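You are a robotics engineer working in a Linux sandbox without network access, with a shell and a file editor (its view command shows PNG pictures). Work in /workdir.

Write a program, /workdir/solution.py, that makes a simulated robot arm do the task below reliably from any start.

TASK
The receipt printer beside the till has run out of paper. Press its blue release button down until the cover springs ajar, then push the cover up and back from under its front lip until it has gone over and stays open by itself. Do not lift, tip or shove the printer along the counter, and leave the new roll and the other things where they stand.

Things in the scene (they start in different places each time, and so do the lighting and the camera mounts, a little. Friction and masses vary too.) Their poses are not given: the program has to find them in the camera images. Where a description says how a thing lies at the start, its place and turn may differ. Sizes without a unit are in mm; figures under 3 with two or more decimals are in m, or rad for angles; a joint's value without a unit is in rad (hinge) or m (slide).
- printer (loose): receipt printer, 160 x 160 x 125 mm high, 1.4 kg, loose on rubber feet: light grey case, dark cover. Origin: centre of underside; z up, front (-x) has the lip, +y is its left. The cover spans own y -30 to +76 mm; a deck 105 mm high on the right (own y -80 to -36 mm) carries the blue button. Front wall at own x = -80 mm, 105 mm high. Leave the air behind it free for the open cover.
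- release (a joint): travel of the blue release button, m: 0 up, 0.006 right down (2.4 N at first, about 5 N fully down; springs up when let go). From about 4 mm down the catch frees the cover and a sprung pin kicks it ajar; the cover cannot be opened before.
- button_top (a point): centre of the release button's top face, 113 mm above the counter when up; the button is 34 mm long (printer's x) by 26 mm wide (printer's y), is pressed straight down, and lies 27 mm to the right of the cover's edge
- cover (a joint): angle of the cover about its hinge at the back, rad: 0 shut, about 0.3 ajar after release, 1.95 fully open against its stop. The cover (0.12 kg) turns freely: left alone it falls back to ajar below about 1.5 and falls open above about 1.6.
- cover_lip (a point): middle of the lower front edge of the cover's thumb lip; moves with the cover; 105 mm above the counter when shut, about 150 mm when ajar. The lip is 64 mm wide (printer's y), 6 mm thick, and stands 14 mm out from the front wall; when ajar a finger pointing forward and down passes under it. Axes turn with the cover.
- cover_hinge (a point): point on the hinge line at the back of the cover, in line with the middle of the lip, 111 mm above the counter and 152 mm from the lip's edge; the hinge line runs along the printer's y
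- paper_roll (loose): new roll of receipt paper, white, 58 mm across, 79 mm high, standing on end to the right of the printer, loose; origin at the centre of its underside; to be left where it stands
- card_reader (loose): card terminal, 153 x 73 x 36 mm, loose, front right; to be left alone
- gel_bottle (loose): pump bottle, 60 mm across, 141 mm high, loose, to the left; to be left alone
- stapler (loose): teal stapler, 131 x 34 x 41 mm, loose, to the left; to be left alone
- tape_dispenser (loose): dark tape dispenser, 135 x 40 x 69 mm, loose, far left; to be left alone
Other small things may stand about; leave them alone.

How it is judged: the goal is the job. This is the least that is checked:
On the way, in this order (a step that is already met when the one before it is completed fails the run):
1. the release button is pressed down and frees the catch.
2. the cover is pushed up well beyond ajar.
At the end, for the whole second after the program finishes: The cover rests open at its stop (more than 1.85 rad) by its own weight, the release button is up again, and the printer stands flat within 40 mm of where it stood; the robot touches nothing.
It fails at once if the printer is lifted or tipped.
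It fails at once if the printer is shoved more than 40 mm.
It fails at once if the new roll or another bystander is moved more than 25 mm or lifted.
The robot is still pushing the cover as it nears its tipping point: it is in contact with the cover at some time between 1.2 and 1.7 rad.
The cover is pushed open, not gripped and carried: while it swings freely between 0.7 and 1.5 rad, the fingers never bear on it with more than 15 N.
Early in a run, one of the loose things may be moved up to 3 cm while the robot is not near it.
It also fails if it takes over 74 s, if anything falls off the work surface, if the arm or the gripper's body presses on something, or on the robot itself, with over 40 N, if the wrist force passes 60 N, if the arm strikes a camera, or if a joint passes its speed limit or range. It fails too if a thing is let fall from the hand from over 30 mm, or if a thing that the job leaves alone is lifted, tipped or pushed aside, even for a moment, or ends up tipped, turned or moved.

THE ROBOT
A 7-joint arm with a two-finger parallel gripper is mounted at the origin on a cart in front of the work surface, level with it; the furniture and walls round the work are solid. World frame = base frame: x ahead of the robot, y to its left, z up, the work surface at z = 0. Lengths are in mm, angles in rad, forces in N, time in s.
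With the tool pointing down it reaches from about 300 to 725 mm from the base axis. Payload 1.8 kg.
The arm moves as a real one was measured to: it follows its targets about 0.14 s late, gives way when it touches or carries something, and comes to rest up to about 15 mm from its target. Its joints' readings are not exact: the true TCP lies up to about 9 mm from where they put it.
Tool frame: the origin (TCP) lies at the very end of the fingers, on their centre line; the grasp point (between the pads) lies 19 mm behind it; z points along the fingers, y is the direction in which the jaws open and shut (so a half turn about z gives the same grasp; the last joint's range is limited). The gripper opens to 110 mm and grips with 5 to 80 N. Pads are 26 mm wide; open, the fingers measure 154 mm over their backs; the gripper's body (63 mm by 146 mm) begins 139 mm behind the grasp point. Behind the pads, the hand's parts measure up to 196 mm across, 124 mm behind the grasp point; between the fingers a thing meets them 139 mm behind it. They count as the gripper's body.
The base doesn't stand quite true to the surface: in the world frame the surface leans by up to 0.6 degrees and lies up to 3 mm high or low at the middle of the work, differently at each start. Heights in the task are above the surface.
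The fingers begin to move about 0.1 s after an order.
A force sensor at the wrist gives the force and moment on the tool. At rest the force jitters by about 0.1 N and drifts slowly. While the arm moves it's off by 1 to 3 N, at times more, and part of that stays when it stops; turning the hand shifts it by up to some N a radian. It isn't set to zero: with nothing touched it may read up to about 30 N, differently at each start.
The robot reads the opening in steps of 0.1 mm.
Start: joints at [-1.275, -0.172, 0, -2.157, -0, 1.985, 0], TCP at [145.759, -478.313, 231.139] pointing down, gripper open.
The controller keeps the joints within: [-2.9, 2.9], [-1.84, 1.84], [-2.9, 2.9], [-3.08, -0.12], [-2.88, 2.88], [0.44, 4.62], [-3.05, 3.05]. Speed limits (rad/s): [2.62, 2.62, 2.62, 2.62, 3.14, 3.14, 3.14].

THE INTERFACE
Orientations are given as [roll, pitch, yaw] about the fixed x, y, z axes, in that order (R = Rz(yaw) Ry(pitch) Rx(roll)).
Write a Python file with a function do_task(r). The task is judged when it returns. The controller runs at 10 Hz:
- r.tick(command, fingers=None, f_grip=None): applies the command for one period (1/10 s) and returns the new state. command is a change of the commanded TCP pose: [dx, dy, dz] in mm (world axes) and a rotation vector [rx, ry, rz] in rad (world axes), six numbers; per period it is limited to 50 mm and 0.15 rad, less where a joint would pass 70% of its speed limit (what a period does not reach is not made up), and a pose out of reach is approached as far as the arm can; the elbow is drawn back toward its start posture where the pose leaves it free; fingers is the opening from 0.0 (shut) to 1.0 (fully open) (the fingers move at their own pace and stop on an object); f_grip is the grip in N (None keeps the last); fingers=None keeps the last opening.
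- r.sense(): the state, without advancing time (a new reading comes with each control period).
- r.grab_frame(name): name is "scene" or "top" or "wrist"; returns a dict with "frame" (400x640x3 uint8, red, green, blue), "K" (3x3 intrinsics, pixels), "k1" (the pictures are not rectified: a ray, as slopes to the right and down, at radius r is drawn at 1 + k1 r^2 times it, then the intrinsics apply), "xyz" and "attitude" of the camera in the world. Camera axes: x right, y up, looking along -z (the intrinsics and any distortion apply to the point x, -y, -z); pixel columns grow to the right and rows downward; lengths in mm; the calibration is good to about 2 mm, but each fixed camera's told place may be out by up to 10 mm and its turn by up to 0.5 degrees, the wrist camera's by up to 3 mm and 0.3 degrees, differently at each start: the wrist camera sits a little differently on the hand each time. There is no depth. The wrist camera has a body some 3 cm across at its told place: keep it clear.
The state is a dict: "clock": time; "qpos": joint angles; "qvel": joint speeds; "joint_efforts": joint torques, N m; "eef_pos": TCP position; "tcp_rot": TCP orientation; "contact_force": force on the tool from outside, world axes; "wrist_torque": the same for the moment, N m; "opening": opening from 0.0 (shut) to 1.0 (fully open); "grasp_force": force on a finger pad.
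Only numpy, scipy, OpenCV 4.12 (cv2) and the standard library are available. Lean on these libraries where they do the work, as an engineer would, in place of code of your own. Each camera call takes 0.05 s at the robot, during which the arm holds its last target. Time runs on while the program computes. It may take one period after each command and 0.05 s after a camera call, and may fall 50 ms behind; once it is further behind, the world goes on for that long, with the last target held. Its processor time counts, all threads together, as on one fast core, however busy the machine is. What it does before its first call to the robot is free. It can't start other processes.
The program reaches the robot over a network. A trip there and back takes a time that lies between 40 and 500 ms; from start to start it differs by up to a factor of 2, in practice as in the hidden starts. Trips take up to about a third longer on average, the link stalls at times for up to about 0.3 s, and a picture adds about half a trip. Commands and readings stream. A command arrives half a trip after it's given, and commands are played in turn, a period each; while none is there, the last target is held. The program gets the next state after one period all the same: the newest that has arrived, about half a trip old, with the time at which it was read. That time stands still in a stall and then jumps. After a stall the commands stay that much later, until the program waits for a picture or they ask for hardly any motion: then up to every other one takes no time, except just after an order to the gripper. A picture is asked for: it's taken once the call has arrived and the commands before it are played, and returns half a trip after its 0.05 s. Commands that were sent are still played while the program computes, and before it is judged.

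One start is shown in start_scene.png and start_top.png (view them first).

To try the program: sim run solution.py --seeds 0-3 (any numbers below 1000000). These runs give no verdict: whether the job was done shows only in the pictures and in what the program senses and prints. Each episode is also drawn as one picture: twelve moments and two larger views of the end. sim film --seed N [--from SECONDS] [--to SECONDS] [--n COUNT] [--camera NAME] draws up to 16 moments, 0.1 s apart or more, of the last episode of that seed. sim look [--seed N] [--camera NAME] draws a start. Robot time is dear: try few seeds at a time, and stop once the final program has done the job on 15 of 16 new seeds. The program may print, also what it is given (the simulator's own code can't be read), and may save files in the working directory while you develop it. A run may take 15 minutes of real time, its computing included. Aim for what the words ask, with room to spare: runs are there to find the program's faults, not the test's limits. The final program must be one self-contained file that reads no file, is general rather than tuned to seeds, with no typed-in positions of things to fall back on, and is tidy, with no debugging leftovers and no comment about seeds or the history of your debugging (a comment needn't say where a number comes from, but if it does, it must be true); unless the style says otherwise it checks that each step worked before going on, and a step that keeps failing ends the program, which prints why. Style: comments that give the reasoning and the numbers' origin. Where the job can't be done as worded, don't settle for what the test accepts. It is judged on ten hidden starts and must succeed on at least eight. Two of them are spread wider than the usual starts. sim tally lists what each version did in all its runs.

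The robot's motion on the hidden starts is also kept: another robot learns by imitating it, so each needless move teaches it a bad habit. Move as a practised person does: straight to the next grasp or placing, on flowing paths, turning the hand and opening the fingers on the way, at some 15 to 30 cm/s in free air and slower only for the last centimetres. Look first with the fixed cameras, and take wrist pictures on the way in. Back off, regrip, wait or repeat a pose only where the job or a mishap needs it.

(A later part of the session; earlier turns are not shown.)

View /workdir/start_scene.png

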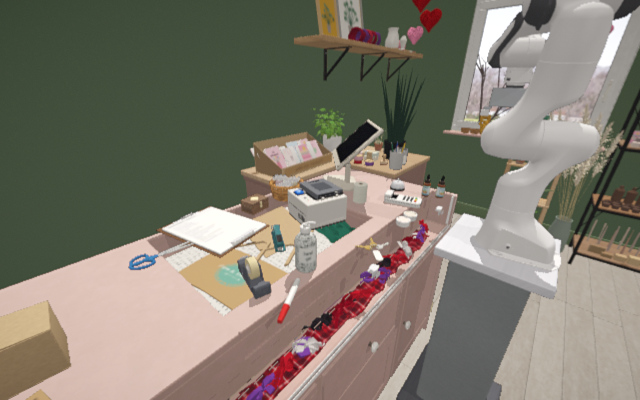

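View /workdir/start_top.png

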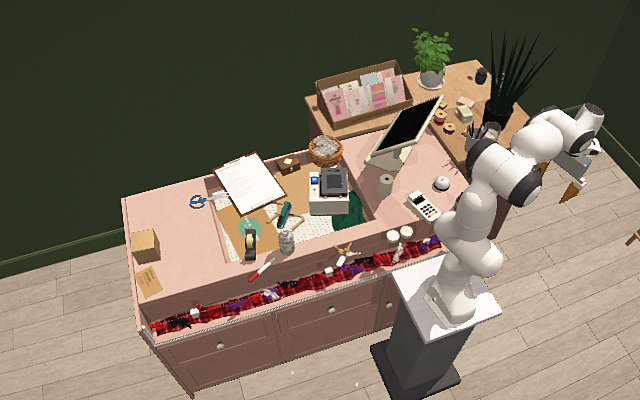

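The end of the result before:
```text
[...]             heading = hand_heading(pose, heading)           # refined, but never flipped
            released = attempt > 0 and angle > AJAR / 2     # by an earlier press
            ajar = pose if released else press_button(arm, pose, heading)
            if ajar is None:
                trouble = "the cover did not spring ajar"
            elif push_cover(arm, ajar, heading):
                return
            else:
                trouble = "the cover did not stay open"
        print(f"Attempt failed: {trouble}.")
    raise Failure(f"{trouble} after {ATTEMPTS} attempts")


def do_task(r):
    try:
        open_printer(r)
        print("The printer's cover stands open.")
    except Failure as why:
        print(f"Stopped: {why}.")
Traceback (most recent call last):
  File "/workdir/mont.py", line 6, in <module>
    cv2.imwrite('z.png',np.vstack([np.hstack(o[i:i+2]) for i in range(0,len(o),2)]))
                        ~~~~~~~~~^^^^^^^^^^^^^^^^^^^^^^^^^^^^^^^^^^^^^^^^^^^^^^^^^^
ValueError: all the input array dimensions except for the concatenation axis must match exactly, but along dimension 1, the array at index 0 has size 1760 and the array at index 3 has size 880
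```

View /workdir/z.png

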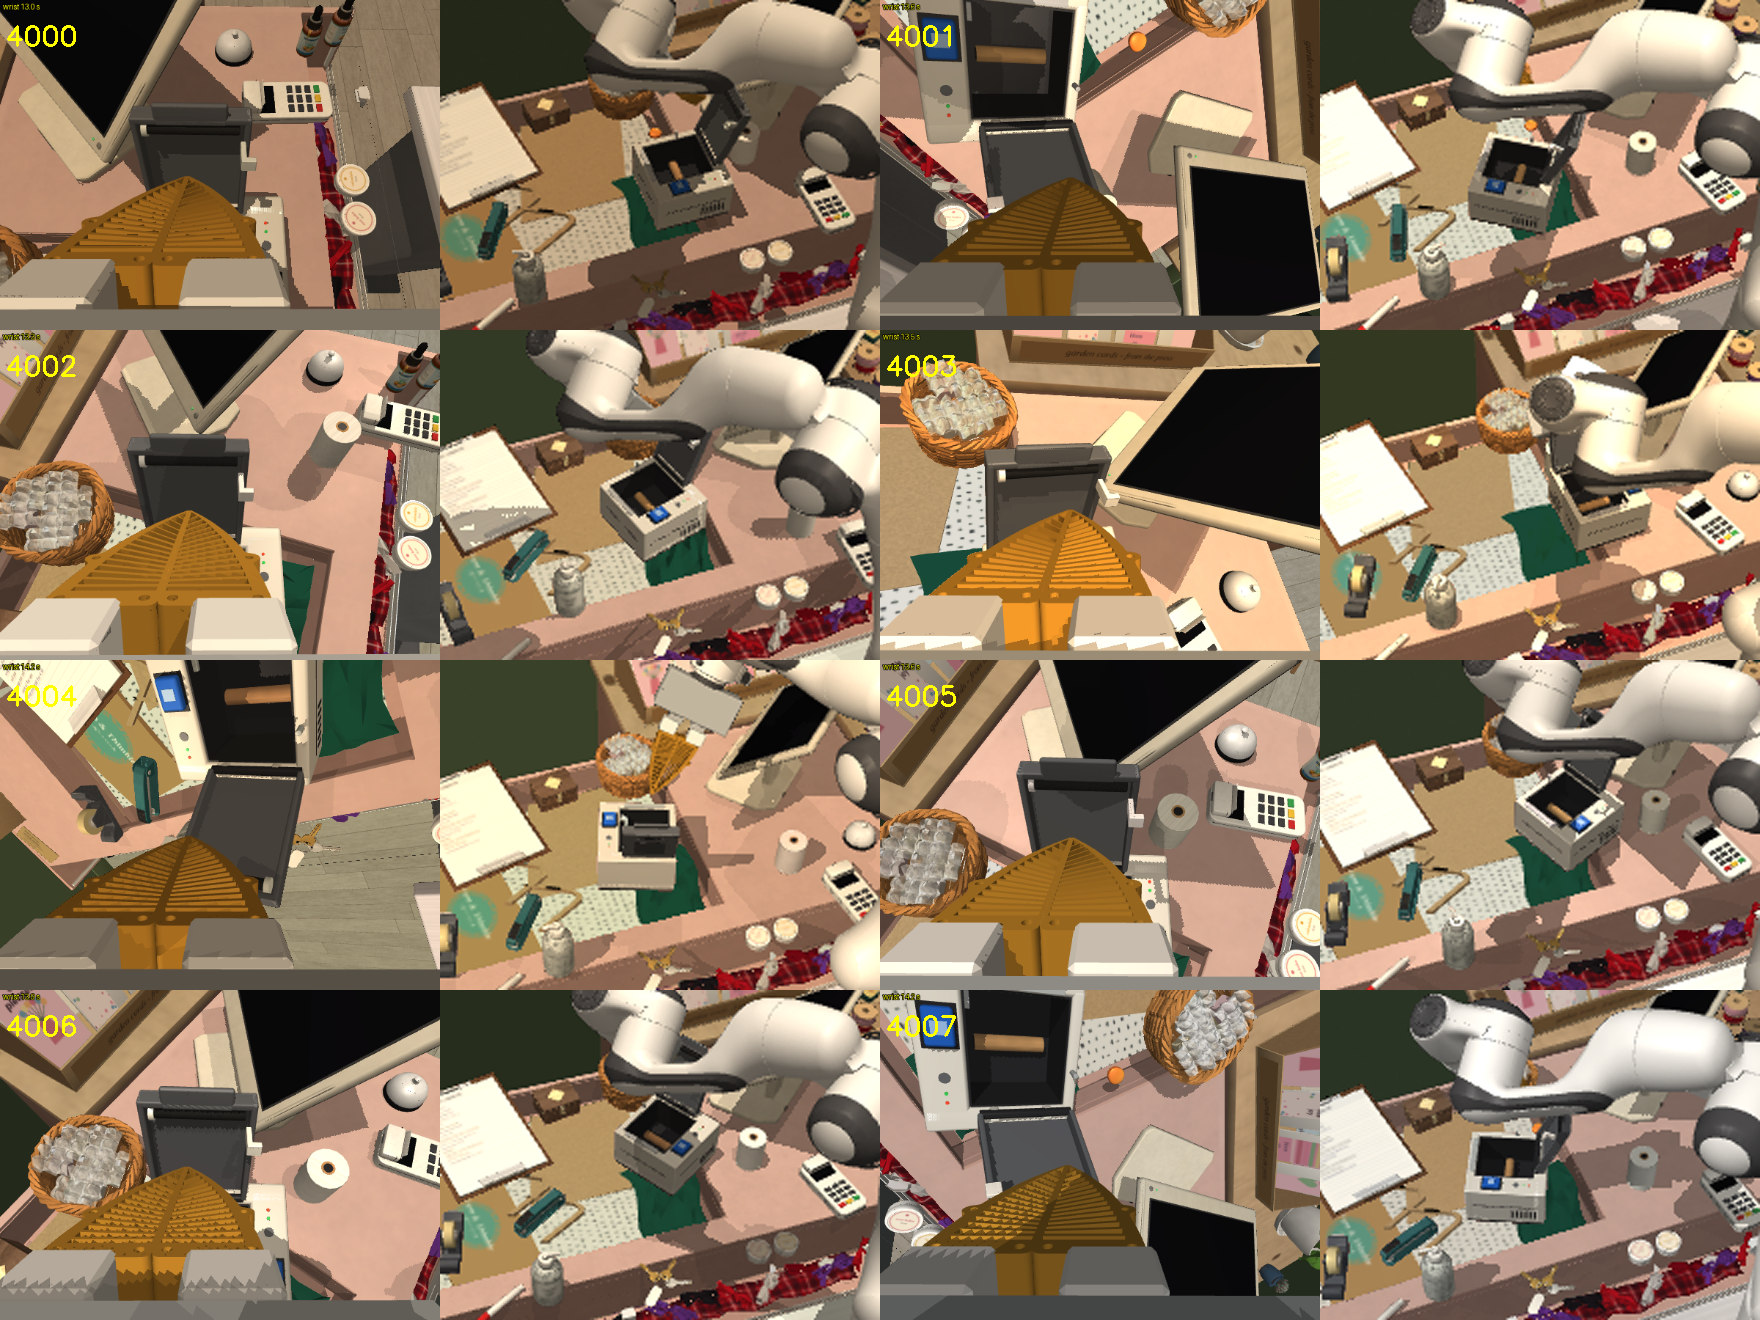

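```bash
cd /workdir && cat solution.py && cat probe.py t2.py reg.py mont.py && cat run6.txt
```

```bash
cd /workdir && sim look --seed 4015 --camera top; sim look --seed 4015 --camera scene; ls; sim --help
```

```text
"""Open the receipt printer: press its release button, then push its cover over.

The shut fingers form a flat chisel, which does both jobs:
  1. The top camera finds the printer and the hand flies to just above the button.
  2. A wrist picture refines the pose; the chisel goes down until the button bottoms.
  3. A picture taken with the button held down confirms that the cover is ajar.
  4. The hand loops over the cover's corner, tilting on the way, slips under the lip
     and follows the lip's arc past the tipping point.
  5. The hand withdraws and a last picture confirms that the cover stays open.

Units are mm, rad, N and s.  A printer pose is [x, y, z, yaw] in the world.
"""
import itertools
from collections import deque

import cv2
import numpy as np
from scipy.interpolate import BPoly, CubicHermiteSpline
from scipy.ndimage import map_coordinates
from scipy.optimize import least_squares
from scipy.spatial.transform import Rotation, Slerp

# ---- The printer, in its own frame.  Sizes are from the task sheet; the button's place
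# along x and the details of the picture model further down were measured in wrist pictures.
BUTTON = np.array([-28.0, -57.0, 113.0])
BUTTON_TRAVEL = 6.0
HINGE = np.array([58.0, 23.0, 111.0])
LIP = np.array([-94.0, 23.0, 105.0])        # middle of the lower front edge, cover shut
SHUT, AJAR, OPEN = 0.0, 0.3, 1.95
PUSH_TO = 1.76      # midway between the tipping point (1.6) and the stop: 25 mm each way
# How much sooner or later than planned the fingers may meet the lip.  The camera is good
# to about 2 mm; the rest is the arm's friction, which makes it trail by 3 to 7 mm.
SOONER, LATER = 3.0, 8.0

# ---- The robot.  Link lengths are those of a Franka arm, checked against its readings.
TICK = 0.1
UP = np.array([0.0, 0.0, 1.0])
CHISEL_HALF_WIDTH = 13.0                    # the pads are 26 mm wide
SHOULDER = np.array([0.0, 0.0, 333.0])
TOOL_LENGTH, WRIST_OFFSET = 348.3, 88.0     # TCP to joint 7, and joint 7 to joint 6
WRIST_RANGE = (245.0, 700.0)    # from the shoulder; the elbow locks at 200 and at 719
# Boxes (centre, then half sizes; tool frame) round the shut fingers' wedge, their
# holders, the gripper's body and the wrist camera.
HAND = np.array([[0, 0, -15, 13, 13, 15], [0, 0, -48, 13, 26, 18], [0, 0, -93, 13, 38, 27],
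                 [0, 0, -139, 20, 45, 19], [0, 0, -228, 32, 73, 70], [60, 22, -220, 27, 18, 18]])

# ---- The till's screen is fixed furniture, and the one thing near the printer that rises
# well above it.  It serves only as a keep-out: its corners, triangulated from camera
# pictures, and points along the three sides that face the arm's paths.
TILL_CORNERS = np.array([[857, -182, 120], [633, 53, 120], [492, -68, 291], [716, -303, 291]])
TILL_RIM = np.linspace(TILL_CORNERS[:-1], TILL_CORNERS[1:], 22).reshape(-1, 3)
TILL_HALF_THICKNESS = 8.0

FAST, SLOW = 280.0, 35.0        # mm/s, in free air and on meeting something
ACCELERATION = 600.0            # mm/s^2
TURN_RATE = 1.2                 # rad/s; the controller allows 1.5
TILT_RATE = 0.5                 # rad/s; tilting swings the whole arm, so it is slower
ATTEMPTS = 4                    # each takes about 10 s of the 74 allowed


class Failure(Exception):
    """A step that cannot be completed; the text says why."""


def to_world(pose, points):
    c, s = np.cos(pose[3]), np.sin(pose[3])
    return np.asarray(points, float) @ np.array([[c, s, 0], [-s, c, 0], [0, 0, 1]]) + pose[:3]


def swung(points, angle):
    """Points of the shut cover, turned about the hinge by `angle`."""
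    c, s = np.cos(angle), np.sin(angle)
    return (points - HINGE) @ np.array([[c, 0, -s], [0, 1, 0], [s, 0, c]]) + HINGE


# ======================================================================== seeing

def patch(x0, x1, y0, y1, z):
    """A level rectangle; its corners run anticlockwise seen from above."""
    return np.array([[x0, y0, z], [x1, y0, z], [x1, y1, z], [x0, y1, z]], float)


def block(x0, x1, y0, y1, z0, z1, top_colour, side_colour):
    """The six coloured faces of a box, each anticlockwise seen from outside."""
    lo, hi = patch(x0, x1, y0, y1, z0), patch(x0, x1, y0, y1, z1)
    sides = [np.array([lo[i - 1], lo[i], hi[i], hi[i - 1]]) for i in range(4)]
    return [(face, side_colour) for face in sides + [lo[::-1]]] + [(hi, top_colour)]


# Rough colours are enough, as pictures are compared by correlation.
LIGHT, WALL, BLUE = (225, 220, 210), (125, 122, 118), (50, 100, 200)
GREY, DARK, BLACK = (105, 105, 105), (72, 72, 74), (50, 50, 50)
BAY = patch(-62, 53, -36, 65, 105)              # the paper bay's mouth
SURROUND = patch(-48, -8, -73, -41, 105)        # the black frame round the button
WINDOW = patch(-40.5, 30.5, -7.5, 53.5, 125)    # the smoked pane in the cover
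# Faces are listed in the order they are painted for a camera above the printer.
CASE_FACES = block(-80, 80, -80, 80, 0, 105, LIGHT, WALL) + [
    (BAY, BLACK), (SURROUND, BLACK), (patch(-45, -11, -70, -44, 113), BLUE)]
COVER_FACES = (block(-94, -80, -9, 55, 105, 111, GREY, DARK)
               + block(-80, 56, -30, 76, 107, 125, GREY, BLACK) + [(WINDOW, DARK)])


def edge_marks(rectangle, sides, bright_inside):
    """Rows of [point, point 1 mm inside it, contrast sign], every 4 mm along some sides.

    Sides 0 to 3 of a patch are its front, right, back and left.  The sign is 0 where
    the background may be brighter or darker.
    """
    rows = []
    for side in sides:
        a, b = rectangle[side - 1], rectangle[side]
        length = np.linalg.norm(b - a)
        inward = np.cross([0, 0, 1], (b - a) / length)
        for along in np.arange(4, length - 3, 4):
            point = a + (b - a) * along / length
            rows.append([*point, *(point + inward), bright_inside])
    return np.array(rows)


CASE_MARKS = np.vstack([edge_marks(patch(-80, 80, -80, 80, 104), [1, 2], 0),
                        edge_marks(patch(-80, 80, -80, -36, 104), [0], 0),
                        edge_marks(BAY, [1], -1),
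                        edge_marks(SURROUND, range(4), -1)])
COVER_MARKS = np.vstack([edge_marks(WINDOW, range(4), 0),
                         edge_marks(patch(-80, 56, -30, 76, 124), [0, 3], 0),
                         edge_marks(patch(-94, -80, -9, 55, 110), [0], 0)])
# What the shut fingers hide in a wrist picture, with a margin of some 10 pixels.
FINGERS_OUTLINE = np.array([[280, 204], [392, 262], [430, 399], [0, 399], [0, 335], [135, 262]])
# The tip of the shut fingers as the wrist camera's told mount has it: right, down, ahead.
TIP_FROM_CAMERA = np.array([-21.9, 8.6, 227.1])


class View:
    """One picture with its calibration."""

    def __init__(self, r, camera):
        shot = r.grab_frame(camera)
        self.image, self.K, self.k1 = shot["frame"], np.asarray(shot["K"]), shot["k1"]
        self.origin = np.asarray(shot["xyz"], float)
        # Columns: right, down and forward, as OpenCV has them.
        self.axes = Rotation.from_euler("xyz", shot["attitude"]).as_matrix() * [1, -1, -1]
        self.clear = np.ones(self.image.shape[:2], np.uint8)
        if camera == "wrist":
            cv2.fillPoly(self.clear, [FINGERS_OUTLINE], 0)
            self.sight_on_fingertip()
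        # Copies for matching, in which the printer is about 100 pixels across.
        self.zoom = 0.5 if camera == "wrist" else 2.0
        self.zoomed = [cv2.resize(a, None, fx=self.zoom, fy=self.zoom)
                       for a in (self.image, self.clear)]

    def sight_on_fingertip(self):
        """Cancel the mount's error, up to 4 mm, by where the fingertip is really seen."""
        u, v = (self.K @ TIP_FROM_CAMERA)[:2] / TIP_FROM_CAMERA[2]
        left, top = int(u) - 50, int(v) - 20
        crop = cv2.blur(self.image[top:top + 60, left:left + 100].astype(np.float32), (2, 2)) + 1
        tint = crop / crop.sum(2, keepdims=True)        # the same in light and in shade
        own = np.median(tint[45:, 40:60], axis=(0, 1))
        finger = (np.linalg.norm(tint - own, axis=2) < 0.06).astype(np.float32)
        # The fingers' outline falls away at 0.44 to the left of the tip and 0.6 to the right.
        rows, columns = np.mgrid[-10:30, -40:40]
        wedge = rows >= np.maximum(0, np.maximum(-0.44 * columns, 0.6 * columns) - 1.5)
        _, score, _, (dx, dy) = cv2.minMaxLoc(
            cv2.matchTemplate(finger, wedge.astype(np.float32), cv2.TM_CCOEFF_NORMED))
        if score > 0.75:        # else the background has the fingers' colour
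            miss = np.array([u - (left + 39.5 + dx), v - (top + 9 + dy)])
            self.origin = self.origin + self.axes[:, :2] @ miss * TIP_FROM_CAMERA[2] / self.K[0, 0]

    def project(self, points):
        local = (points - self.origin) @ self.axes
        slope = local[..., :2] / local[..., 2:]
        slope *= 1 + self.k1 * (slope ** 2).sum(-1, keepdims=True)
        return slope * np.diag(self.K)[:2] + self.K[:2, 2]

    def at_height(self, pixel, z):
        distortion = np.array([self.k1, 0, 0, 0])
        slope = cv2.undistortPoints(np.array([[pixel]], float), self.K, distortion)
        ray = self.axes @ [*slope.ravel(), 1]
        return self.origin + ray * (z - self.origin[2]) / ray[2]

    def likeness(self, pose, angle):
        """Correlation between the picture and the printer model painted at this pose."""
        faces, colours = zip(*CASE_FACES, *[(swung(f, angle), c) for f, c in COVER_FACES])
        quads = (self.project(to_world(pose, faces)) + 0.5) * self.zoom - 0.5
        image, clear = self.zoomed
        lo = np.clip(quads.min((0, 1)).astype(int), 0, clear.shape[::-1])
        hi = np.clip(quads.max((0, 1)).astype(int) + 2, 0, clear.shape[::-1])
        if (hi - lo).min() < 10:
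            return 0.0
        window = np.s_[lo[1]:hi[1], lo[0]:hi[0]]
        model = np.zeros(image[window].shape, np.uint8)
        for quad, colour in zip(np.round((quads - lo) * 16).astype(np.int32), colours):
            if cv2.contourArea(quad, oriented=True) < 0:        # faces the camera
                cv2.fillConvexPoly(model, quad, colour, shift=4)
        shown = (model[..., 0] > 0) & (clear[window] > 0)
        if shown.sum() < 100:
            return 0.0
        return np.corrcoef(model[shown].ravel(), image[window][shown].ravel())[0, 1]

    def blue_spots(self):
        """Places within reach where something blue, of about the button's size, is seen."""
        hsv = cv2.cvtColor(self.image, cv2.COLOR_RGB2HSV)
        blue = cv2.inRange(hsv, (100, 90, 45), (125, 255, 255))
        _, _, stats, centres = cv2.connectedComponentsWithStats(blue)
        for area, centre in zip(stats[1:, cv2.CC_STAT_AREA], centres[1:]):
            spot = self.at_height(centre, BUTTON[2])
            size = area * (np.linalg.norm(spot - self.origin) / self.K[0, 0]) ** 2
            if 120 < size < 2000 and np.hypot(*spot[:2]) < 850:     # its top is 884 mm^2
                yield spot

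    def guesses(self, yaws):
        """Printer poses with these yaws that put the button on a blue spot."""
        return [np.r_[spot - to_world([0, 0, 0, yaw], BUTTON), yaw]
                for yaw, spot in itertools.product(yaws, self.blue_spots())]

    def search(self):
        """Turn the model right round each blue spot; return the best (likeness, pose)."""
        poses = self.guesses(np.radians(np.arange(0, 360, 6)))
        return max(((self.likeness(pose, SHUT), pose) for pose in poses),
                   key=lambda found: found[0], default=(0.0, None))

    def underside_share(self, pose):
        """How much of the place where the open cover's underside belongs is dark grey."""
        outline = self.project(to_world(pose, swung(patch(-70, 35, -20, 66, 112), OPEN)))
        place = cv2.fillConvexPoly(np.zeros_like(self.clear), outline.astype(np.int32), 1)
        _, saturation, value = cv2.cvtColor(cv2.blur(self.image, (3, 3)), cv2.COLOR_RGB2HSV).T
        grey = ((saturation < 48) & (value < 120)).T[(place & self.clear) > 0]
        return grey.sum() / max(grey.size, 500)

    def fit(self, pose, angle):
        """Pull the model's edges onto the picture's; return the pose and the cover angle.

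        Also returns the share of the visible edge marks that ended up on an edge.
        """
        grey = cv2.cvtColor(self.image, cv2.COLOR_RGB2GRAY).astype(float)
        # The logarithm makes edges in shadow count as much as lit ones.
        shade = np.log(cv2.GaussianBlur(grey, (0, 0), 0.8) + 20)
        signs = np.r_[CASE_MARKS[:, 6], COVER_MARKS[:, 6]]

        def pixels(p, columns):
            marks = np.vstack([CASE_MARKS[:, columns], swung(COVER_MARKS[:, columns], p[4])])
            return self.project(to_world(p, marks))

        start = p = np.r_[pose, angle]
        # A weak pull toward the first guess holds whatever the edges leave undetermined.
        doubt = np.array([10, 10, 3, 0.1, 0.05])
        for reach in (9, 5, 3):         # pixels searched to either side of each mark
            at = pixels(p, np.s_[:3])
            inward = pixels(p, np.s_[3:6]) - at
            inward /= np.linalg.norm(inward, axis=1, keepdims=True)
            steps = np.arange(-reach, reach + 0.1, 0.5)
            lines = (at[:, None] + steps[:, None] * inward[:, None]).T[::-1]
            visible = map_coordinates(self.clear, lines, order=0).all(0)
            rise = np.gradient(map_coordinates(shade, lines, order=1), axis=0)
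            rise = np.where(signs == 0, abs(rise), rise * signs)
            used = visible & (rise.max(0) > 0.012)      # a faint edge at least
            edge = at + steps[rise.argmax(0), None] * inward

            def misfit(q):
                gaps = ((pixels(q, np.s_[:3]) - edge) * inward).sum(1)
                return np.r_[gaps[used], (q - start) / doubt]

            result = least_squares(misfit, p, x_scale=doubt, loss="cauchy", f_scale=reach / 5,
                                   ftol=1e-3, max_nfev=8)
            p = result.x
        return p[:4], p[4], (abs(result.fun[:-5]) < 1.5).sum() / max(visible.sum(), 40)


# ======================================================================== planning

def unit(v):
    return v / np.linalg.norm(v, axis=-1, keepdims=True)


def bezier(*controls, count=60):
    return BPoly(np.array(controls, float)[:, None], [0, 1])(np.linspace(0, 1, count))


def distance_along(points):
    return np.r_[0, np.linalg.norm(np.diff(points, axis=0), axis=1).cumsum()]


def turning(points, start, end, span=(0.0, 1.0)):
    """Hand orientations along a path, easing from `start` to `end` over a share of it."""
    run = distance_along(points)
    u = np.interp(run / run[-1], span, (0, 1))
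    return Slerp([0, 1], Rotation.concatenate([start, end]))(np.clip(u * u * (3 - 2 * u), 0, 1))


def hand(heading, yaw=0.0, tilt=0.0, lean=0.0):
    """Fingers pointing down, then leant to the printer's side and tilted to its back."""
    printer = Rotation.from_euler("z", yaw)
    return (printer * Rotation.from_euler("xy", [lean, -tilt]) * printer.inv()
            * Rotation.from_euler("xz", [np.pi, heading]))
< truncated lines 294-428 >
....arange(0, 12, 0.05)
        then = np.column_stack([np.interp(ages, range(13), column) for column in recent.T])
        errors = then[:, :3] - self.state["eef_pos"]
        match = (np.linalg.norm(errors, axis=1) + 1.5 * abs(ages - self.delay)).argmin()
        lead_up = recent[int(ages[match]):][:3, :3]
        speed = distance_along(lead_up)[-1] / (len(lead_up) - 1) / TICK
        if speed > 150:
            self.delay += 0.2 * (ages[match] - self.delay)
        needed = np.clip(then[match, 3:] + errors[match], -18, 18)
        self.trim = self.trim + np.interp(speed, [50, 110], [0.4, 0]) * (needed - self.trim)

    def follow(self, points, rotations, speed=FAST, stop=None, trimming=None):
        """Run along a path from rest to rest; return False if `stop()` cut it short."""
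        run = distance_along(points)
        ds = np.diff(run)
        tangent = unit(np.gradient(points, run, axis=0))
        bend = np.linalg.norm(np.gradient(tangent, run, axis=0), axis=1)
        turn = abs(np.gradient((rotations * rotations[0].inv()).magnitude(), run))
        tilt = np.linalg.norm(np.gradient(rotations.apply([0, 0, 1]), run, axis=0), axis=1)
        v = 1 / np.maximum.reduce([np.ones_like(run) / speed, np.sqrt(bend / ACCELERATION),
                                   turn / TURN_RATE, tilt / TILT_RATE])
        v[[0, -1]] = 0
        # No point is passed faster than allows braking to, or starting from, any other.
        v = np.sqrt((v ** 2 + 2 * ACCELERATION * abs(run[:, None] - run)).min(1))
        times = np.r_[0, (2 * ds / (v[:-1] + v[1:])).cumsum()]
        clock = np.linspace(0, times[-1], int(np.ceil(times[-1] / TICK)) + 1)[1:]
        orientation = Slerp(run, rotations)
        for s in np.clip(CubicHermiteSpline(times, run, v)(clock), 0, run[-1]):
            self.step(np.array([np.interp(s, run, axis) for axis in points.T]), orientation(s))
            if stop and stop():
                return False
            if trimming is None or trimming():
                self.update_trim()
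        return True

    def shift(self, offset, **options):
        """A straight move with the hand's orientation kept."""
        points = np.linspace(self.goal, self.goal + offset, 20)
        return self.follow(points, turning(points, self.rotation, self.rotation), **options)


# ======================================================================== the job

def find_printer(r):
    """A first pose from the fixed cameras, good to about 25 mm and 6 degrees."""
    for camera in ("top", "scene", "top"):
        likeness, pose = View(r, camera).search()
        if likeness > 0.48:     # the printer scores 0.58 or more, other things up to 0.43
            return pose
    raise Failure("the fixed cameras do not show the printer")


def fly_over_button(arm, pose, heading, height):
    """Go to where the wrist camera sees the printer, shutting and turning the hand."""
    rotation = hand(heading)
    # Standing 40 mm back keeps the button clear of the fingers in the picture, even if
    # the first pose is out and the printer has been moved since.
    end = to_world(pose, BUTTON) + rotation.apply([-40, 0, -height])
    while till_clearance(end[None], rotation) < 40:
        end[2] += 10
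    middle = (arm.goal + end) / 2
    away = unit(np.r_[-unit(middle[:2]), 1.0])      # up and toward the base
    wanted = min(35, till_clearance(arm.goal[None], arm.rotation) - 2)
    for bow in range(0, 300, 20):                   # the straightest path that misses the till
        points = bezier(arm.goal, middle + bow * away, end)
        rotations = turning(points, arm.rotation, rotation)
        if till_clearance(points, rotations) > wanted:
            break
    arm.follow(points, rotations)


def measure(view, pose, least_share):
    """Fit the model from several cover angles; return (pose, angle), or None if poor."""
    fits = [view.fit(pose, angle) for angle in (SHUT, 0.6 * AJAR, AJAR)]
    pose, angle, share = max(fits, key=lambda fit: fit[2])
    return (pose, angle) if share > least_share else None


def locate(arm, pose):
    """The printer's pose and its cover's angle from a wrist picture, or None."""
    view = arm.look()
    arm.zero_force()        # the hand is at rest in free air, turned as it will work
    if arm.state["opening"] > 0.05:
        raise Failure("the fingers did not shut")
    # The hand's shadow often lies across the printer.  It misleads the correlation but
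    # hardly the edges, so these decide, starting from the yaw that is already known.
    for guess in view.guesses(pose[3] + np.radians([0, 5, -5, 10, -10, 15, -15])):
        seen = measure(view, guess, 0.65)
        if seen:
            return seen
    _, guess = view.search()        # in case the printer has been turned further
    return None if guess is None else measure(view, guess, 0.65)


def press_button(arm, pose, heading):
    """Press until the cover is seen ajar; return the printer's pose then, or None."""
    # Aiming 3 mm outboard leaves the springing cover some 9 mm beside the fingers.
    top = to_world(pose, BUTTON + [0, -3, 0])
    curve = bezier(arm.goal, [*top[:2], arm.goal[2] - 35], top + 60 * UP, top + 25 * UP)
    # The arm gives about 1.4 mm a newton, so the target has to go well below the button.
    points = np.vstack([curve, np.linspace(top + 24 * UP, top - 32 * UP, 28)])
    speed = np.interp(points[:, 2] - top[2], [8, 70], [SLOW, 200])
    free_air = deque([0.0], maxlen=5)

    def height():
        return arm.state["eef_pos"][2] - top[2]

    def pressed():
        push = arm.force()[2]
        if height() > 7:        # not there yet: track the sensor's drift, mind collisions
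            free_air.append(push)
            return push > 10
        # The button bottoms at 5 N; commands already on their way then add 5 to 10 N.
        return push - np.median(free_air) > 4.5

    arm.follow(points, turning(points, arm.rotation, pressing_hand(pose, heading), (0, 0.6)),
               speed, stop=pressed, trimming=lambda: height() > 7)
    for last_try in (False, True):
        seen = measure(arm.look(), pose, 0.5)      # the fingers' shadow is large here
        # The cover may still be bouncing on its pin, but shut it reads under 0.05.
        if seen and seen[1] > 0.12:
            pose = seen[0]
            if abs(height() + BUTTON_TRAVEL) < 10:      # touch gives height better than sight
                pose[2] = arm.state["eef_pos"][2] - (BUTTON[2] - BUTTON_TRAVEL)
            return pose
        if last_try or arm.force()[2] > 20:
            break
        arm.shift(-6 * UP, speed=SLOW, trimming=lambda: False)
    arm.shift(60 * UP)
    return None


def push_cover(arm, pose, heading):
    """Loop over to the lip, hook under it and sweep; return whether it stays open."""
    tilt, gap, rotation = choose_tilt(pose, heading)
    along, out = (to_world([0, 0, 0, pose[3]], axis) for axis in chisel_axes(tilt))
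    hook, sweep = (to_world(pose, part) for part in lifting_path(tilt, gap))
    # The loop leaves the button straight up and clears the cover's corner, 166 mm high.
    crest = [*arm.goal[:2], max(arm.goal[2] - 30, pose[2] + 215)]
    loop = bezier(arm.goal, crest, hook[0] - 55 * along, hook[0])[:-1]
    points = np.vstack([loop, hook, sweep])
    # At 180 mm/s the cover has too little momentum to run ahead of the fingers.
    speed = np.r_[np.full(len(loop), 220), np.linspace(90, SLOW, len(hook)),
                  np.interp(np.linspace(0, 1, len(sweep)), [0, 0.3], [SLOW, 180])]
    run = distance_along(points)
    rotations = turning(points, arm.rotation, rotation, run[[12, len(loop)]] / run[-1])
    loads = deque([0.0], maxlen=2)

    def jammed():
        # The moving sensor is out by up to 3 N, and a sticking lip briefly reads up to 6.
        # Near the button, the readings still hold the press.
        if np.linalg.norm(arm.state["eef_pos"] - to_world(pose, BUTTON)) > 30:
            loads.append(np.linalg.norm(arm.force()))
        return min(loads) > 8

    swept = arm.follow(points, rotations, speed, stop=jammed)
    arm.shift(-25 * out - 30 * along if swept else -80 * along, speed=200)
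    # The fingers have left it, so a cover seen out there is falling to its stop or on it.
    return arm.look().underside_share(pose) > 0.7       # an open one gives 0.9 or more


def open_printer(r):
    arm = Arm(r)
    pose = find_printer(r)
    # The last joint is at mid-range when the hand heads away from the base.  Favouring a
    # heading to the right of that shortens the turn from the start to under a half turn.
    heading = hand_heading(pose, min(np.arctan2(pose[1], pose[0]) - 0.5, 0.1))
    height = 125
    for attempt in range(ATTEMPTS):
        fly_over_button(arm, pose, heading, height)
        seen = locate(arm, pose)
        if seen is None:
            trouble = "the wrist camera does not show the printer"
            height += 60        # see more next time
        else:
            pose, angle = seen
            heading = hand_heading(pose, heading)           # refined, but never flipped
            released = attempt > 0 and angle > AJAR / 2     # by an earlier press
            ajar = pose if released else press_button(arm, pose, heading)
            if ajar is None:
                trouble = "the cover did not spring ajar"
            elif push_cover(arm, ajar, heading):
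                return
            else:
                trouble = "the cover did not stay open"
        print(f"Attempt failed: {trouble}.")
    raise Failure(f"{trouble} after {ATTEMPTS} attempts")


def do_task(r):
    try:
        open_printer(r)
        print("The printer's cover stands open.")
    except Failure as why:
        print(f"Stopped: {why}.")
import pickle,time,numpy as np
def do_task(r):
    d={}
    s=r.sense(); print(s)
    for n in ("scene","top","wrist"):
        f=r.grab_frame(n); d[n]=f
        print(n,{k:v for k,v in f.items() if k!="frame"}, r.sense()["clock"])
    d["s"]=s
    pickle.dump(d,open("/workdir/data/p_%d.pkl"%time.time_ns(),"wb"))
from lib import *
import time,types,sys
class R:
    def __init__(s,f):s.f=f
    def grab_frame(s,n):return s.f
L=pickle.load(open('data/looks.pkl','rb'));ref=np.load('data/poses2.npy')
src=open('solution.py').read()
def test(name,*reps):
    t=src
    for a,b in reps: assert a in t;t=t.replace(a,b)
    S=types.ModuleType('s');exec(t,S.__dict__);o=[];t0=time.process_time()
    for s in range(90):
        v=S.View(R(L['top',s]),'top');g=[0];b=[0]
        for q in v.blue_spots():
            for y in np.radians(np.arange(0,360,6)):
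                p=np.r_[q-S.to_world([0,0,0,y],S.BUTTON),y];sc=v.likeness(p,0)
                (b if abs((y-ref[s,3]+np.pi)%(2*np.pi)-np.pi)>.5 or np.linalg.norm(p[:2]-ref[s,:2])>60 else g).append(sc)
        o.append((max(g),max(b)))
    o=np.array(o);print(name,'good',np.sort(o[:,0])[[0,1,45]],'bad',np.sort(o[:,1])[[45,-2,-1]],'margin',np.sort(o[:,0]-o[:,1])[:4],(time.process_time()-t0)/90)
test('z2')
from lib import *
from scipy.optimize import least_squares
d=pickle.load(open(sorted(glob.glob('data/p_*'))[0],'rb'))
sift=cv2.SIFT_create(contrastThreshold=0.02)
out={}
for name,fn in(('top','looks.txt'),('scene','looks_scene.txt')):
    ref=d[name];g=cv2.cvtColor(ref['frame'],cv2.COLOR_RGB2GRAY)
    up=lambda g:cv2.resize(g,None,fx=2,fy=2,interpolation=cv2.INTER_CUBIC)
    k0,d0=sift.detectAndCompute(up(g),None)
    P=np.array([onz(ref,np.array(k.pt)/2-.25,0) for k in k0]);ok=(P[:,0]>330)&(P[:,0]<900)&(P[:,1]>-400)&(P[:,1]<1100)
    P=P[ok];d0=d0[ok]
    for s,l in enumerate(open(fn)):
        im=cv2.imread(l.split()[-1])[...,::-1].copy();k1,d1=sift.detectAndCompute(up(cv2.cvtColor(im,cv2.COLOR_RGB2GRAY)),None)
        m=[a for a,b in cv2.BFMatcher().knnMatch(d0,d1,k=2) if a.distance<.8*b.distance]
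        X=P[[a.queryIdx for a in m]];U=np.array([k1[a.trainIdx].pt for a in m])/2-.25
        mk=lambda p:dict(ref,frame=im,xyz=ref['xyz']+p[:3],attitude=ref['attitude']+p[3:]/1000)
        p=np.zeros(6)
        for sc in(10,3,.7):
            p=least_squares(lambda p:np.r_[(proj(mk(p),X)-U).ravel(),p/40],p,loss='cauchy',f_scale=sc).x
        out[name,s]=mk(p)
        if s<4: print(name,s,len(m),(np.linalg.norm(proj(mk(p),X)-U,axis=1)<1).sum(),mk(p)['xyz'],mk(p)['attitude'])
pickle.dump(out,open('data/looks.pkl','wb'))
import cv2,numpy as np,sys,re
fs=re.findall(r'picture: (\S+)',open(sys.argv[1]).read());o=[]
for f in fs:
    m=cv2.imread(f);w=m[675:,:600];t=m[675:,600:]
    w=cv2.resize(w,(440,330));t=cv2.resize(t[130:295,210:430],(440,330),interpolation=2);x=np.hstack([w,t]);cv2.putText(x,f[-8:-4],(5,45),0,.9,(0,255,255),2);o.append(x)
cv2.imwrite('z.png',np.vstack([np.hstack(o[i:i+2]) for i in range(0,len(o),2)]))
seed 4008: ran (13.62 s, 0.07 s of it while the program computed)
  peaks (forces smoothed over 0.04 s; joint_speed as a share of its limit): {'wrist_N': 14.68, 'joint_speed': 0.33}
  printed:
    The printer's cover stands open.
seed 4009: ran (13.5 s, 0.12 s of it while the program computed)
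  peaks (forces smoothed over 0.04 s; joint_speed as a share of its limit): {'wrist_N': 15.71, 'joint_speed': 0.24}
  printed:
    The printer's cover stands open.
seed 4010: ran (13.79 s, 0.17 s of it while the program computed)
  peaks (forces smoothed over 0.04 s; joint_speed as a share of its limit): {'wrist_N': 14.89, 'joint_speed': 0.23}
  printed:
    The printer's cover stands open.
seed 4011: ran (13.2 s, 0.14 s of it while the program computed)
  peaks (forces smoothed over 0.04 s; joint_speed as a share of its limit): {'wrist_N': 13.88, 'joint_speed': 0.52}
  printed:
    The printer's cover stands open.
seed 4012: ran (14.31 s, 0.17 s of it while the program computed)
  peaks (forces smoothed over 0.04 s; joint_speed as a share of its limit): {'wrist_N': 9.58, 'joint_speed': 0.43}
  printed:
    The printer's cover stands open.
seed 4013: ran (14.32 s, 0.12 s of it while the program computed)
  peaks (forces smoothed over 0.04 s; joint_speed as a share of its limit): {'wrist_N': 13.97, 'joint_speed': 0.54}
  printed:
    The printer's cover stands open.
seed 4014: ran (13.53 s, 0.18 s of it while the program computed)
  peaks (forces smoothed over 0.04 s; joint_speed as a share of its limit): {'wrist_N': 15.09, 'joint_speed': 0.32}
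  printed:
    The printer's cover stands open.
seed 4015: ran (2.3 s, 0.08 s of it while the program computed)
  peaks (forces smoothed over 0.04 s; joint_speed as a share of its limit): {'wrist_N': 0.04, 'joint_speed': 0.0}
  printed:
    Stopped: the fixed cameras do not show the printer.
seed 4008 drawn, picture: /workdir/pics/film_67_4008.png
seed 4009 drawn, picture: /workdir/pics/film_67_4009.png
seed 4010 drawn, picture: /workdir/pics/film_67_4010.png
seed 4011 drawn, picture: /workdir/pics/film_67_4011.png
seed 4012 drawn, picture: /workdir/pics/film_67_4012.png
seed 4013 drawn, picture: /workdir/pics/film_67_4013.png
seed 4014 drawn, picture: /workdir/pics/film_67_4014.png
8 run
```

```text
picture: /workdir/pics/look_186.png
picture: /workdir/pics/look_187.png
data
det.py
dev.py
ex1.py
ex2.py
l1.txt
l2.txt
lib.py
looks.txt
looks_scene.txt
m1.py
m2.py
m3.py
m4.py
m5.py
m6.py
mkdev.py
mont.py
o.txt
pics
probe.py
reg.py
reg2.py
run1.txt
run2.txt
run3.txt
run4.txt
run5.txt
run6.txt
show.py
solution.py
start_scene.png
start_top.png
summ.py
sysid.py
t1.py
t10.py
t11.py
t2.py
t3.py
t4.py
t5.py
t6.py
t7.py
t8.py
t9.py
z.png
z2.png
usage: sim [-h] {run,look,film,tally} ...

positional arguments:
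  {run,look,film,tally}

options:
  -h, --help            show this help message and exit
```

View /workdir/pics/look_186.png

View /workdir/pics/look_187.png

```bash
cd /workdir && sed -n 235,375p solution.py; cat lib.py
```

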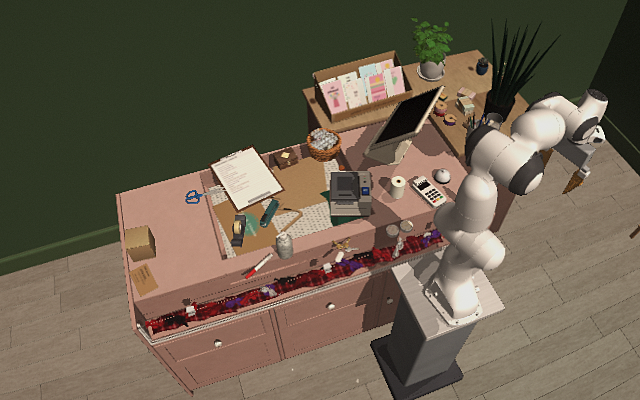

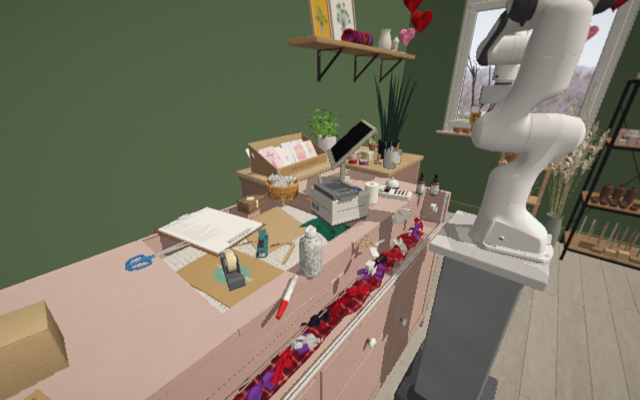

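```text
        # The logarithm makes edges in shadow count as much as lit ones.
        shade = np.log(cv2.GaussianBlur(grey, (0, 0), 0.8) + 20)
        signs = np.r_[CASE_MARKS[:, 6], COVER_MARKS[:, 6]]

        def pixels(p, columns):
            marks = np.vstack([CASE_MARKS[:, columns], swung(COVER_MARKS[:, columns], p[4])])
            return self.project(to_world(p, marks))

        start = p = np.r_[pose, angle]
        # A weak pull toward the first guess holds whatever the edges leave undetermined.
        doubt = np.array([10, 10, 3, 0.1, 0.05])
        for reach in (9, 5, 3):         # pixels searched to either side of each mark
            at = pixels(p, np.s_[:3])
            inward = pixels(p, np.s_[3:6]) - at
            inward /= np.linalg.norm(inward, axis=1, keepdims=True)
            steps = np.arange(-reach, reach + 0.1, 0.5)
            lines = (at[:, None] + steps[:, None] * inward[:, None]).T[::-1]
            visible = map_coordinates(self.clear, lines, order=0).all(0)
            rise = np.gradient(map_coordinates(shade, lines, order=1), axis=0)
            rise = np.where(signs == 0, abs(rise), rise * signs)
            used = visible & (rise.max(0) > 0.012)      # a faint edge at least
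            edge = at + steps[rise.argmax(0), None] * inward

            def misfit(q):
                gaps = ((pixels(q, np.s_[:3]) - edge) * inward).sum(1)
                return np.r_[gaps[used], (q - start) / doubt]

            result = least_squares(misfit, p, x_scale=doubt, loss="cauchy", f_scale=reach / 5,
                                   ftol=1e-3, max_nfev=8)
            p = result.x
        return p[:4], p[4], (abs(result.fun[:-5]) < 1.5).sum() / max(visible.sum(), 40)


# ======================================================================== planning

def unit(v):
    return v / np.linalg.norm(v, axis=-1, keepdims=True)


def bezier(*controls, count=60):
    return BPoly(np.array(controls, float)[:, None], [0, 1])(np.linspace(0, 1, count))


def distance_along(points):
    return np.r_[0, np.linalg.norm(np.diff(points, axis=0), axis=1).cumsum()]


def turning(points, start, end, span=(0.0, 1.0)):
    """Hand orientations along a path, easing from `start` to `end` over a share of it."""
    run = distance_along(points)
    u = np.interp(run / run[-1], span, (0, 1))
    return Slerp([0, 1], Rotation.concatenate([start, end]))(np.clip(u * u * (3 - 2 * u), 0, 1))


def hand(heading, yaw=0.0, tilt=0.0, lean=0.0):
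    """Fingers pointing down, then leant to the printer's side and tilted to its back."""
    printer = Rotation.from_euler("z", yaw)
    return (printer * Rotation.from_euler("xy", [lean, -tilt]) * printer.inv()
            * Rotation.from_euler("xz", [np.pi, heading]))


def hand_heading(pose, near):
    """Of the two hand yaws that lay the chisel's flat side along the lip, the nearer one."""
    return near + (pose[3] - near + np.pi / 2) % np.pi - np.pi / 2


def till_clearance(points, rotations):
    """The least distance between the hand and the till's screen along a path."""
    rim = (TILL_RIM - points[:, None]) @ rotations.as_matrix()
    outside = np.maximum(abs(rim[:, :, None] - HAND[:, :3]) - HAND[:, 3:], 0)
    return np.sqrt((outside ** 2).sum(-1).min()) - TILL_HALF_THICKNESS


def reach_margin(points, rotation):
    """How far the wrist stays inside the range in which the elbow moves freely."""
    fingers = rotation.apply([0, 0, 1])
    arm = points - SHOULDER - TOOL_LENGTH * fingers
    along = arm @ fingers
    across = np.linalg.norm(np.cross(arm, fingers), axis=1) - WRIST_OFFSET
    wrist = np.hypot(along, across)
    return min(wrist.min() - WRIST_RANGE[0], WRIST_RANGE[1] - wrist.max())


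def chisel_axes(tilt):
    """In the printer's frame: along the fingers, and out of the side that pushes."""
    c, s = np.cos(tilt), np.sin(tilt)
    return np.array([s, 0, -c]), np.array([c, 0, s])


def lifting_path(tilt, gap):
    """TCP paths in the printer's frame: the hook under the lip, and the sweep after it.

    The chisel's side bears on the lip's lower edge, with the tip 15 mm or more beyond.
    The fingers grip well, so a push flatter than the lip's own arc would stick, drive
    the cover into its hinge and tip the printer, which takes only about 8 N up there.
    Hence the sweep is laid out for the latest meeting with the lip, and the hook rises
    into it along its tangent from the soonest.  Wherever the lip really is, it is met
    from below and friction helps to lift it.
    """
    along, out = chisel_axes(tilt)
    sweep = []
    for angle in np.linspace(AJAR, PUSH_TO - LATER / np.linalg.norm(LIP - HINGE), 50):
        # Once the cover leans past the fingers, the tip itself pushes on its underside.
        inward, _ = chisel_axes(min(tilt, np.pi / 2 - angle))
        sweep.append(swung(LIP, angle) + 15 * inward + (LATER - CHISEL_HALF_WIDTH) * out)
    rise = unit(sweep[1] - sweep[0])
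    foot = sweep[0] - rise * (SOONER + LATER) / (rise @ out)
    # On the way down the fingers pass the lip `gap` off, pointing where they go.
    entry = sweep[0] - (LATER + gap) * out - 28 * along
    turn = entry + along * ((foot - entry) @ along)
    hook = np.vstack([np.linspace(entry, turn, 14)[:-1],
                      bezier(turn, turn + 4 * along, foot - 4 * rise, foot, count=14)[:-1],
                      np.linspace(foot, sweep[0], 8)[:-1]])
    return hook, np.array(sweep)


def pressing_hand(pose, heading):
    """Upright and already turned for the lip, unless the fingers would graze the till."""
    bottom = to_world(pose, [BUTTON - [0, 0, BUTTON_TRAVEL]])
    options = [hand(heading + turn) for turn in (0, 0.4, -0.4, 0.8, -0.8, 1.2, -1.2)]
    return max(options, key=lambda rotation: min(till_clearance(bottom, rotation), 12))


def choose_tilt(pose, heading):
    """The most forward tilt, up to 35 degrees, that the reach and the till allow.

    At 35 degrees the lip slides on the fingers however they come (friction is about 1).
    A lip that faces the till, away from the robot or straight at it leaves room for less.
    Leaning sideways, or passing closer to the lip, often wins some back and is used
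    only where it does.  Returns the tilt, the passing gap and the hand's orientation.
    """
    options = []
    for tilt, gap in itertools.product(np.radians([35, 28, 21, 15, 10, 5, 0]), (16, 11)):
        hook, sweep = lifting_path(tilt, gap)
        points = to_world(pose, np.vstack([hook[::4], sweep[::24]]))
        for lean in np.radians([0, 12, -12, 24, -24]):
            rotation = hand(heading, pose[3], tilt, lean)
            shortfall = min(0, reach_margin(points, rotation),
                            till_clearance(points, rotation) - 20)
            # The first degrees of tilt matter most; 2 mm of lost margin outweigh 5 degrees.
            merit = np.sqrt(tilt + 0.1) - 0.2 * abs(lean) + 0.015 * gap + 0.06 * shortfall
import numpy as np, cv2, pickle, glob
from scipy.spatial.transform import Rotation as Rot
np.set_printoptions(precision=3,suppress=True,linewidth=160)
def rpy(a): return Rot.from_euler('xyz',a).as_matrix()
DH=[(0,333,0),(0,0,-np.pi/2),(0,316,np.pi/2),(82.5,0,np.pi/2),(-82.5,384,-np.pi/2),(0,0,np.pi/2),(88,0,np.pi/2)]
def fkall(q):
    T=np.eye(4);o=[]
    for (a,d,al),t in zip(DH,q):
        ca,sa,c,s=np.cos(al),np.sin(al),np.cos(t),np.sin(t)
        T=T@np.array([[c,-s,0,a],[s*ca,c*ca,-sa,-sa*d],[s*sa,c*sa,ca,ca*d],[0,0,0,1]]);o.append(T)
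    return o
def proj(f,P):
    c=(np.atleast_2d(P)-f['xyz'])@rpy(f['attitude']); u=np.stack([c[:,0]/-c[:,2],c[:,1]/c[:,2]],1)
    u=u*(1+f['k1']*(u**2).sum(1,keepdims=True)); K=f['K']
    return u*[K[0,0],K[1,1]]+K[:2,2]
def ray(f,uv):
    K=f['K'];d=(np.array(uv,float)-K[:2,2])/[K[0,0],K[1,1]];u=d.copy()
    for _ in range(20): u=d/(1+f['k1']*(u@u))
    v=rpy(f['attitude'])@np.array([u[0],-u[1],-1]);return v/np.linalg.norm(v)
def onz(f,uv,z):
    v=ray(f,uv);return f['xyz']+v*(z-f['xyz'][2])/v[2]
def tri(obs):
    A=np.zeros((3,3));b=np.zeros(3)
    for f,uv in obs:
        v=ray(f,uv);M=np.eye(3)-np.outer(v,v);A+=M;b+=M@f['xyz']
    return np.linalg.solve(A,b)
```

```bash
cd /workdir && sim run probe.py --seeds 4015 | tail -3; cat > t12.py <<'E'
from lib import *
import solution as S
class R:
    def __init__(s,f):s.f=f
    def grab_frame(s,n):return s.f
d=pickle.load(open(sorted(glob.glob('data/p_*'))[-1],'rb'))
for n in('top','scene'):
    v=S.View(R(d[n]),n)
    for q in v.blue_spots():
        sc=[(v.likeness(np.r_[q-S.to_world([0,0,0,y],S.BUTTON),y],0),np.degrees(y)) for y in np.radians(np.arange(0,360,6))]
        print(n,q,np.array(sorted(sc)[::-1][:6]).T)
cv2.imwrite('z.png',cv2.resize(d['top']['frame'][150:240,300:410,::-1],None,fx=8,fy=8,interpolation=cv2.INTER_NEAREST))
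E
python3 t12.py; sed -n 375,430p solution.py
```

View /workdir/z.png

```text
           [  0.        , 390.44187884, 199.05148947],
           [  0.        ,   0.        ,   1.        ]]), 'k1': 0.0011564048568035012, 'xyz': array([ 144.96049511, -550.9268132 ,  451.50138129]), 'attitude': array([-2.12887418e-01, -2.43471800e-04, -2.84532160e+00])} 0.825
1 run
top [ 639.729 -505.673  113.   ] [[  0.256   0.238   0.234   0.206   0.19    0.189]
 [210.    216.    204.    198.     18.    192.   ]]
top [436.495 146.937 113.   ] [[  0.443   0.421   0.352   0.318   0.317   0.312]
 [342.    336.    330.    324.    312.    318.   ]]
scene [416.763 170.417 113.   ] [[  0.359   0.354   0.348   0.335   0.327   0.325]
 [306.    300.    312.    318.    294.    324.   ]]
            merit = np.sqrt(tilt + 0.1) - 0.2 * abs(lean) + 0.015 * gap + 0.06 * shortfall
            options.append((merit, shortfall, tilt, gap, rotation))
    _, shortfall, tilt, gap, rotation = max(options, key=lambda option: option[0])
    if shortfall < -27:     # 7 mm into the till, or 8 mm beyond the straight arm's reach
        raise Failure("the lip is out of reach, or too near the till")
    return tilt, gap, rotation


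# ======================================================================== moving

class Arm:
    """Streams paths to the robot and trims out the arm's steady following error."""

    def __init__(self, r):
        self.r = r
        self.state = r.sense()
        self.goal = self.sent = np.array(self.state["eef_pos"], float)
        self.rotation = Rotation.from_euler("xyz", self.state["tcp_rot"])
        self.trim = np.zeros(3)
        self.zero_force()
        self.gripper_order = {"fingers": 0.0, "f_grip": 20}     # goes with the first step
        # The arm's lag and the link's delay together stay under 12 periods.
        self.recent = deque([np.r_[self.goal, self.trim]] * 13, maxlen=13)
        self.delay = 4.0        # in periods; refined on every fast move

    def zero_force(self):
        self.unloaded = np.array(self.state["contact_force"], float)

    def force(self):
        return self.state["contact_force"] - self.unloaded

    def look(self):
        view = View(self.r, "wrist")
        self.state = self.r.sense()
        self.recent.extend([self.recent[-1]] * 3)       # the target was held meanwhile
        return view

    def step(self, goal, rotation):
        target = goal + self.trim
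        turn = (rotation * self.rotation.inv()).as_rotvec()
        self.state = self.r.tick(np.r_[target - self.sent, turn], **self.gripper_order)
        self.gripper_order = {}
        self.goal, self.sent, self.rotation = goal, target, rotation
        self.recent.append(np.r_[goal, self.trim])

    def update_trim(self):
        """Compare the reading with the point of the recent path that it belongs to.

        Taking the trim that was in force at that point into account keeps the same error
        from being corrected twice.  At speed the error is mostly lag, which is gone by
        the time the arm slows down, so fast stretches only serve to measure the delay.
        """
        recent = np.array(self.recent)[::-1]
        ages = np.arange(0, 12, 0.05)
        then = np.column_stack([np.interp(ages, range(13), column) for column in recent.T])
        errors = then[:, :3] - self.state["eef_pos"]
```

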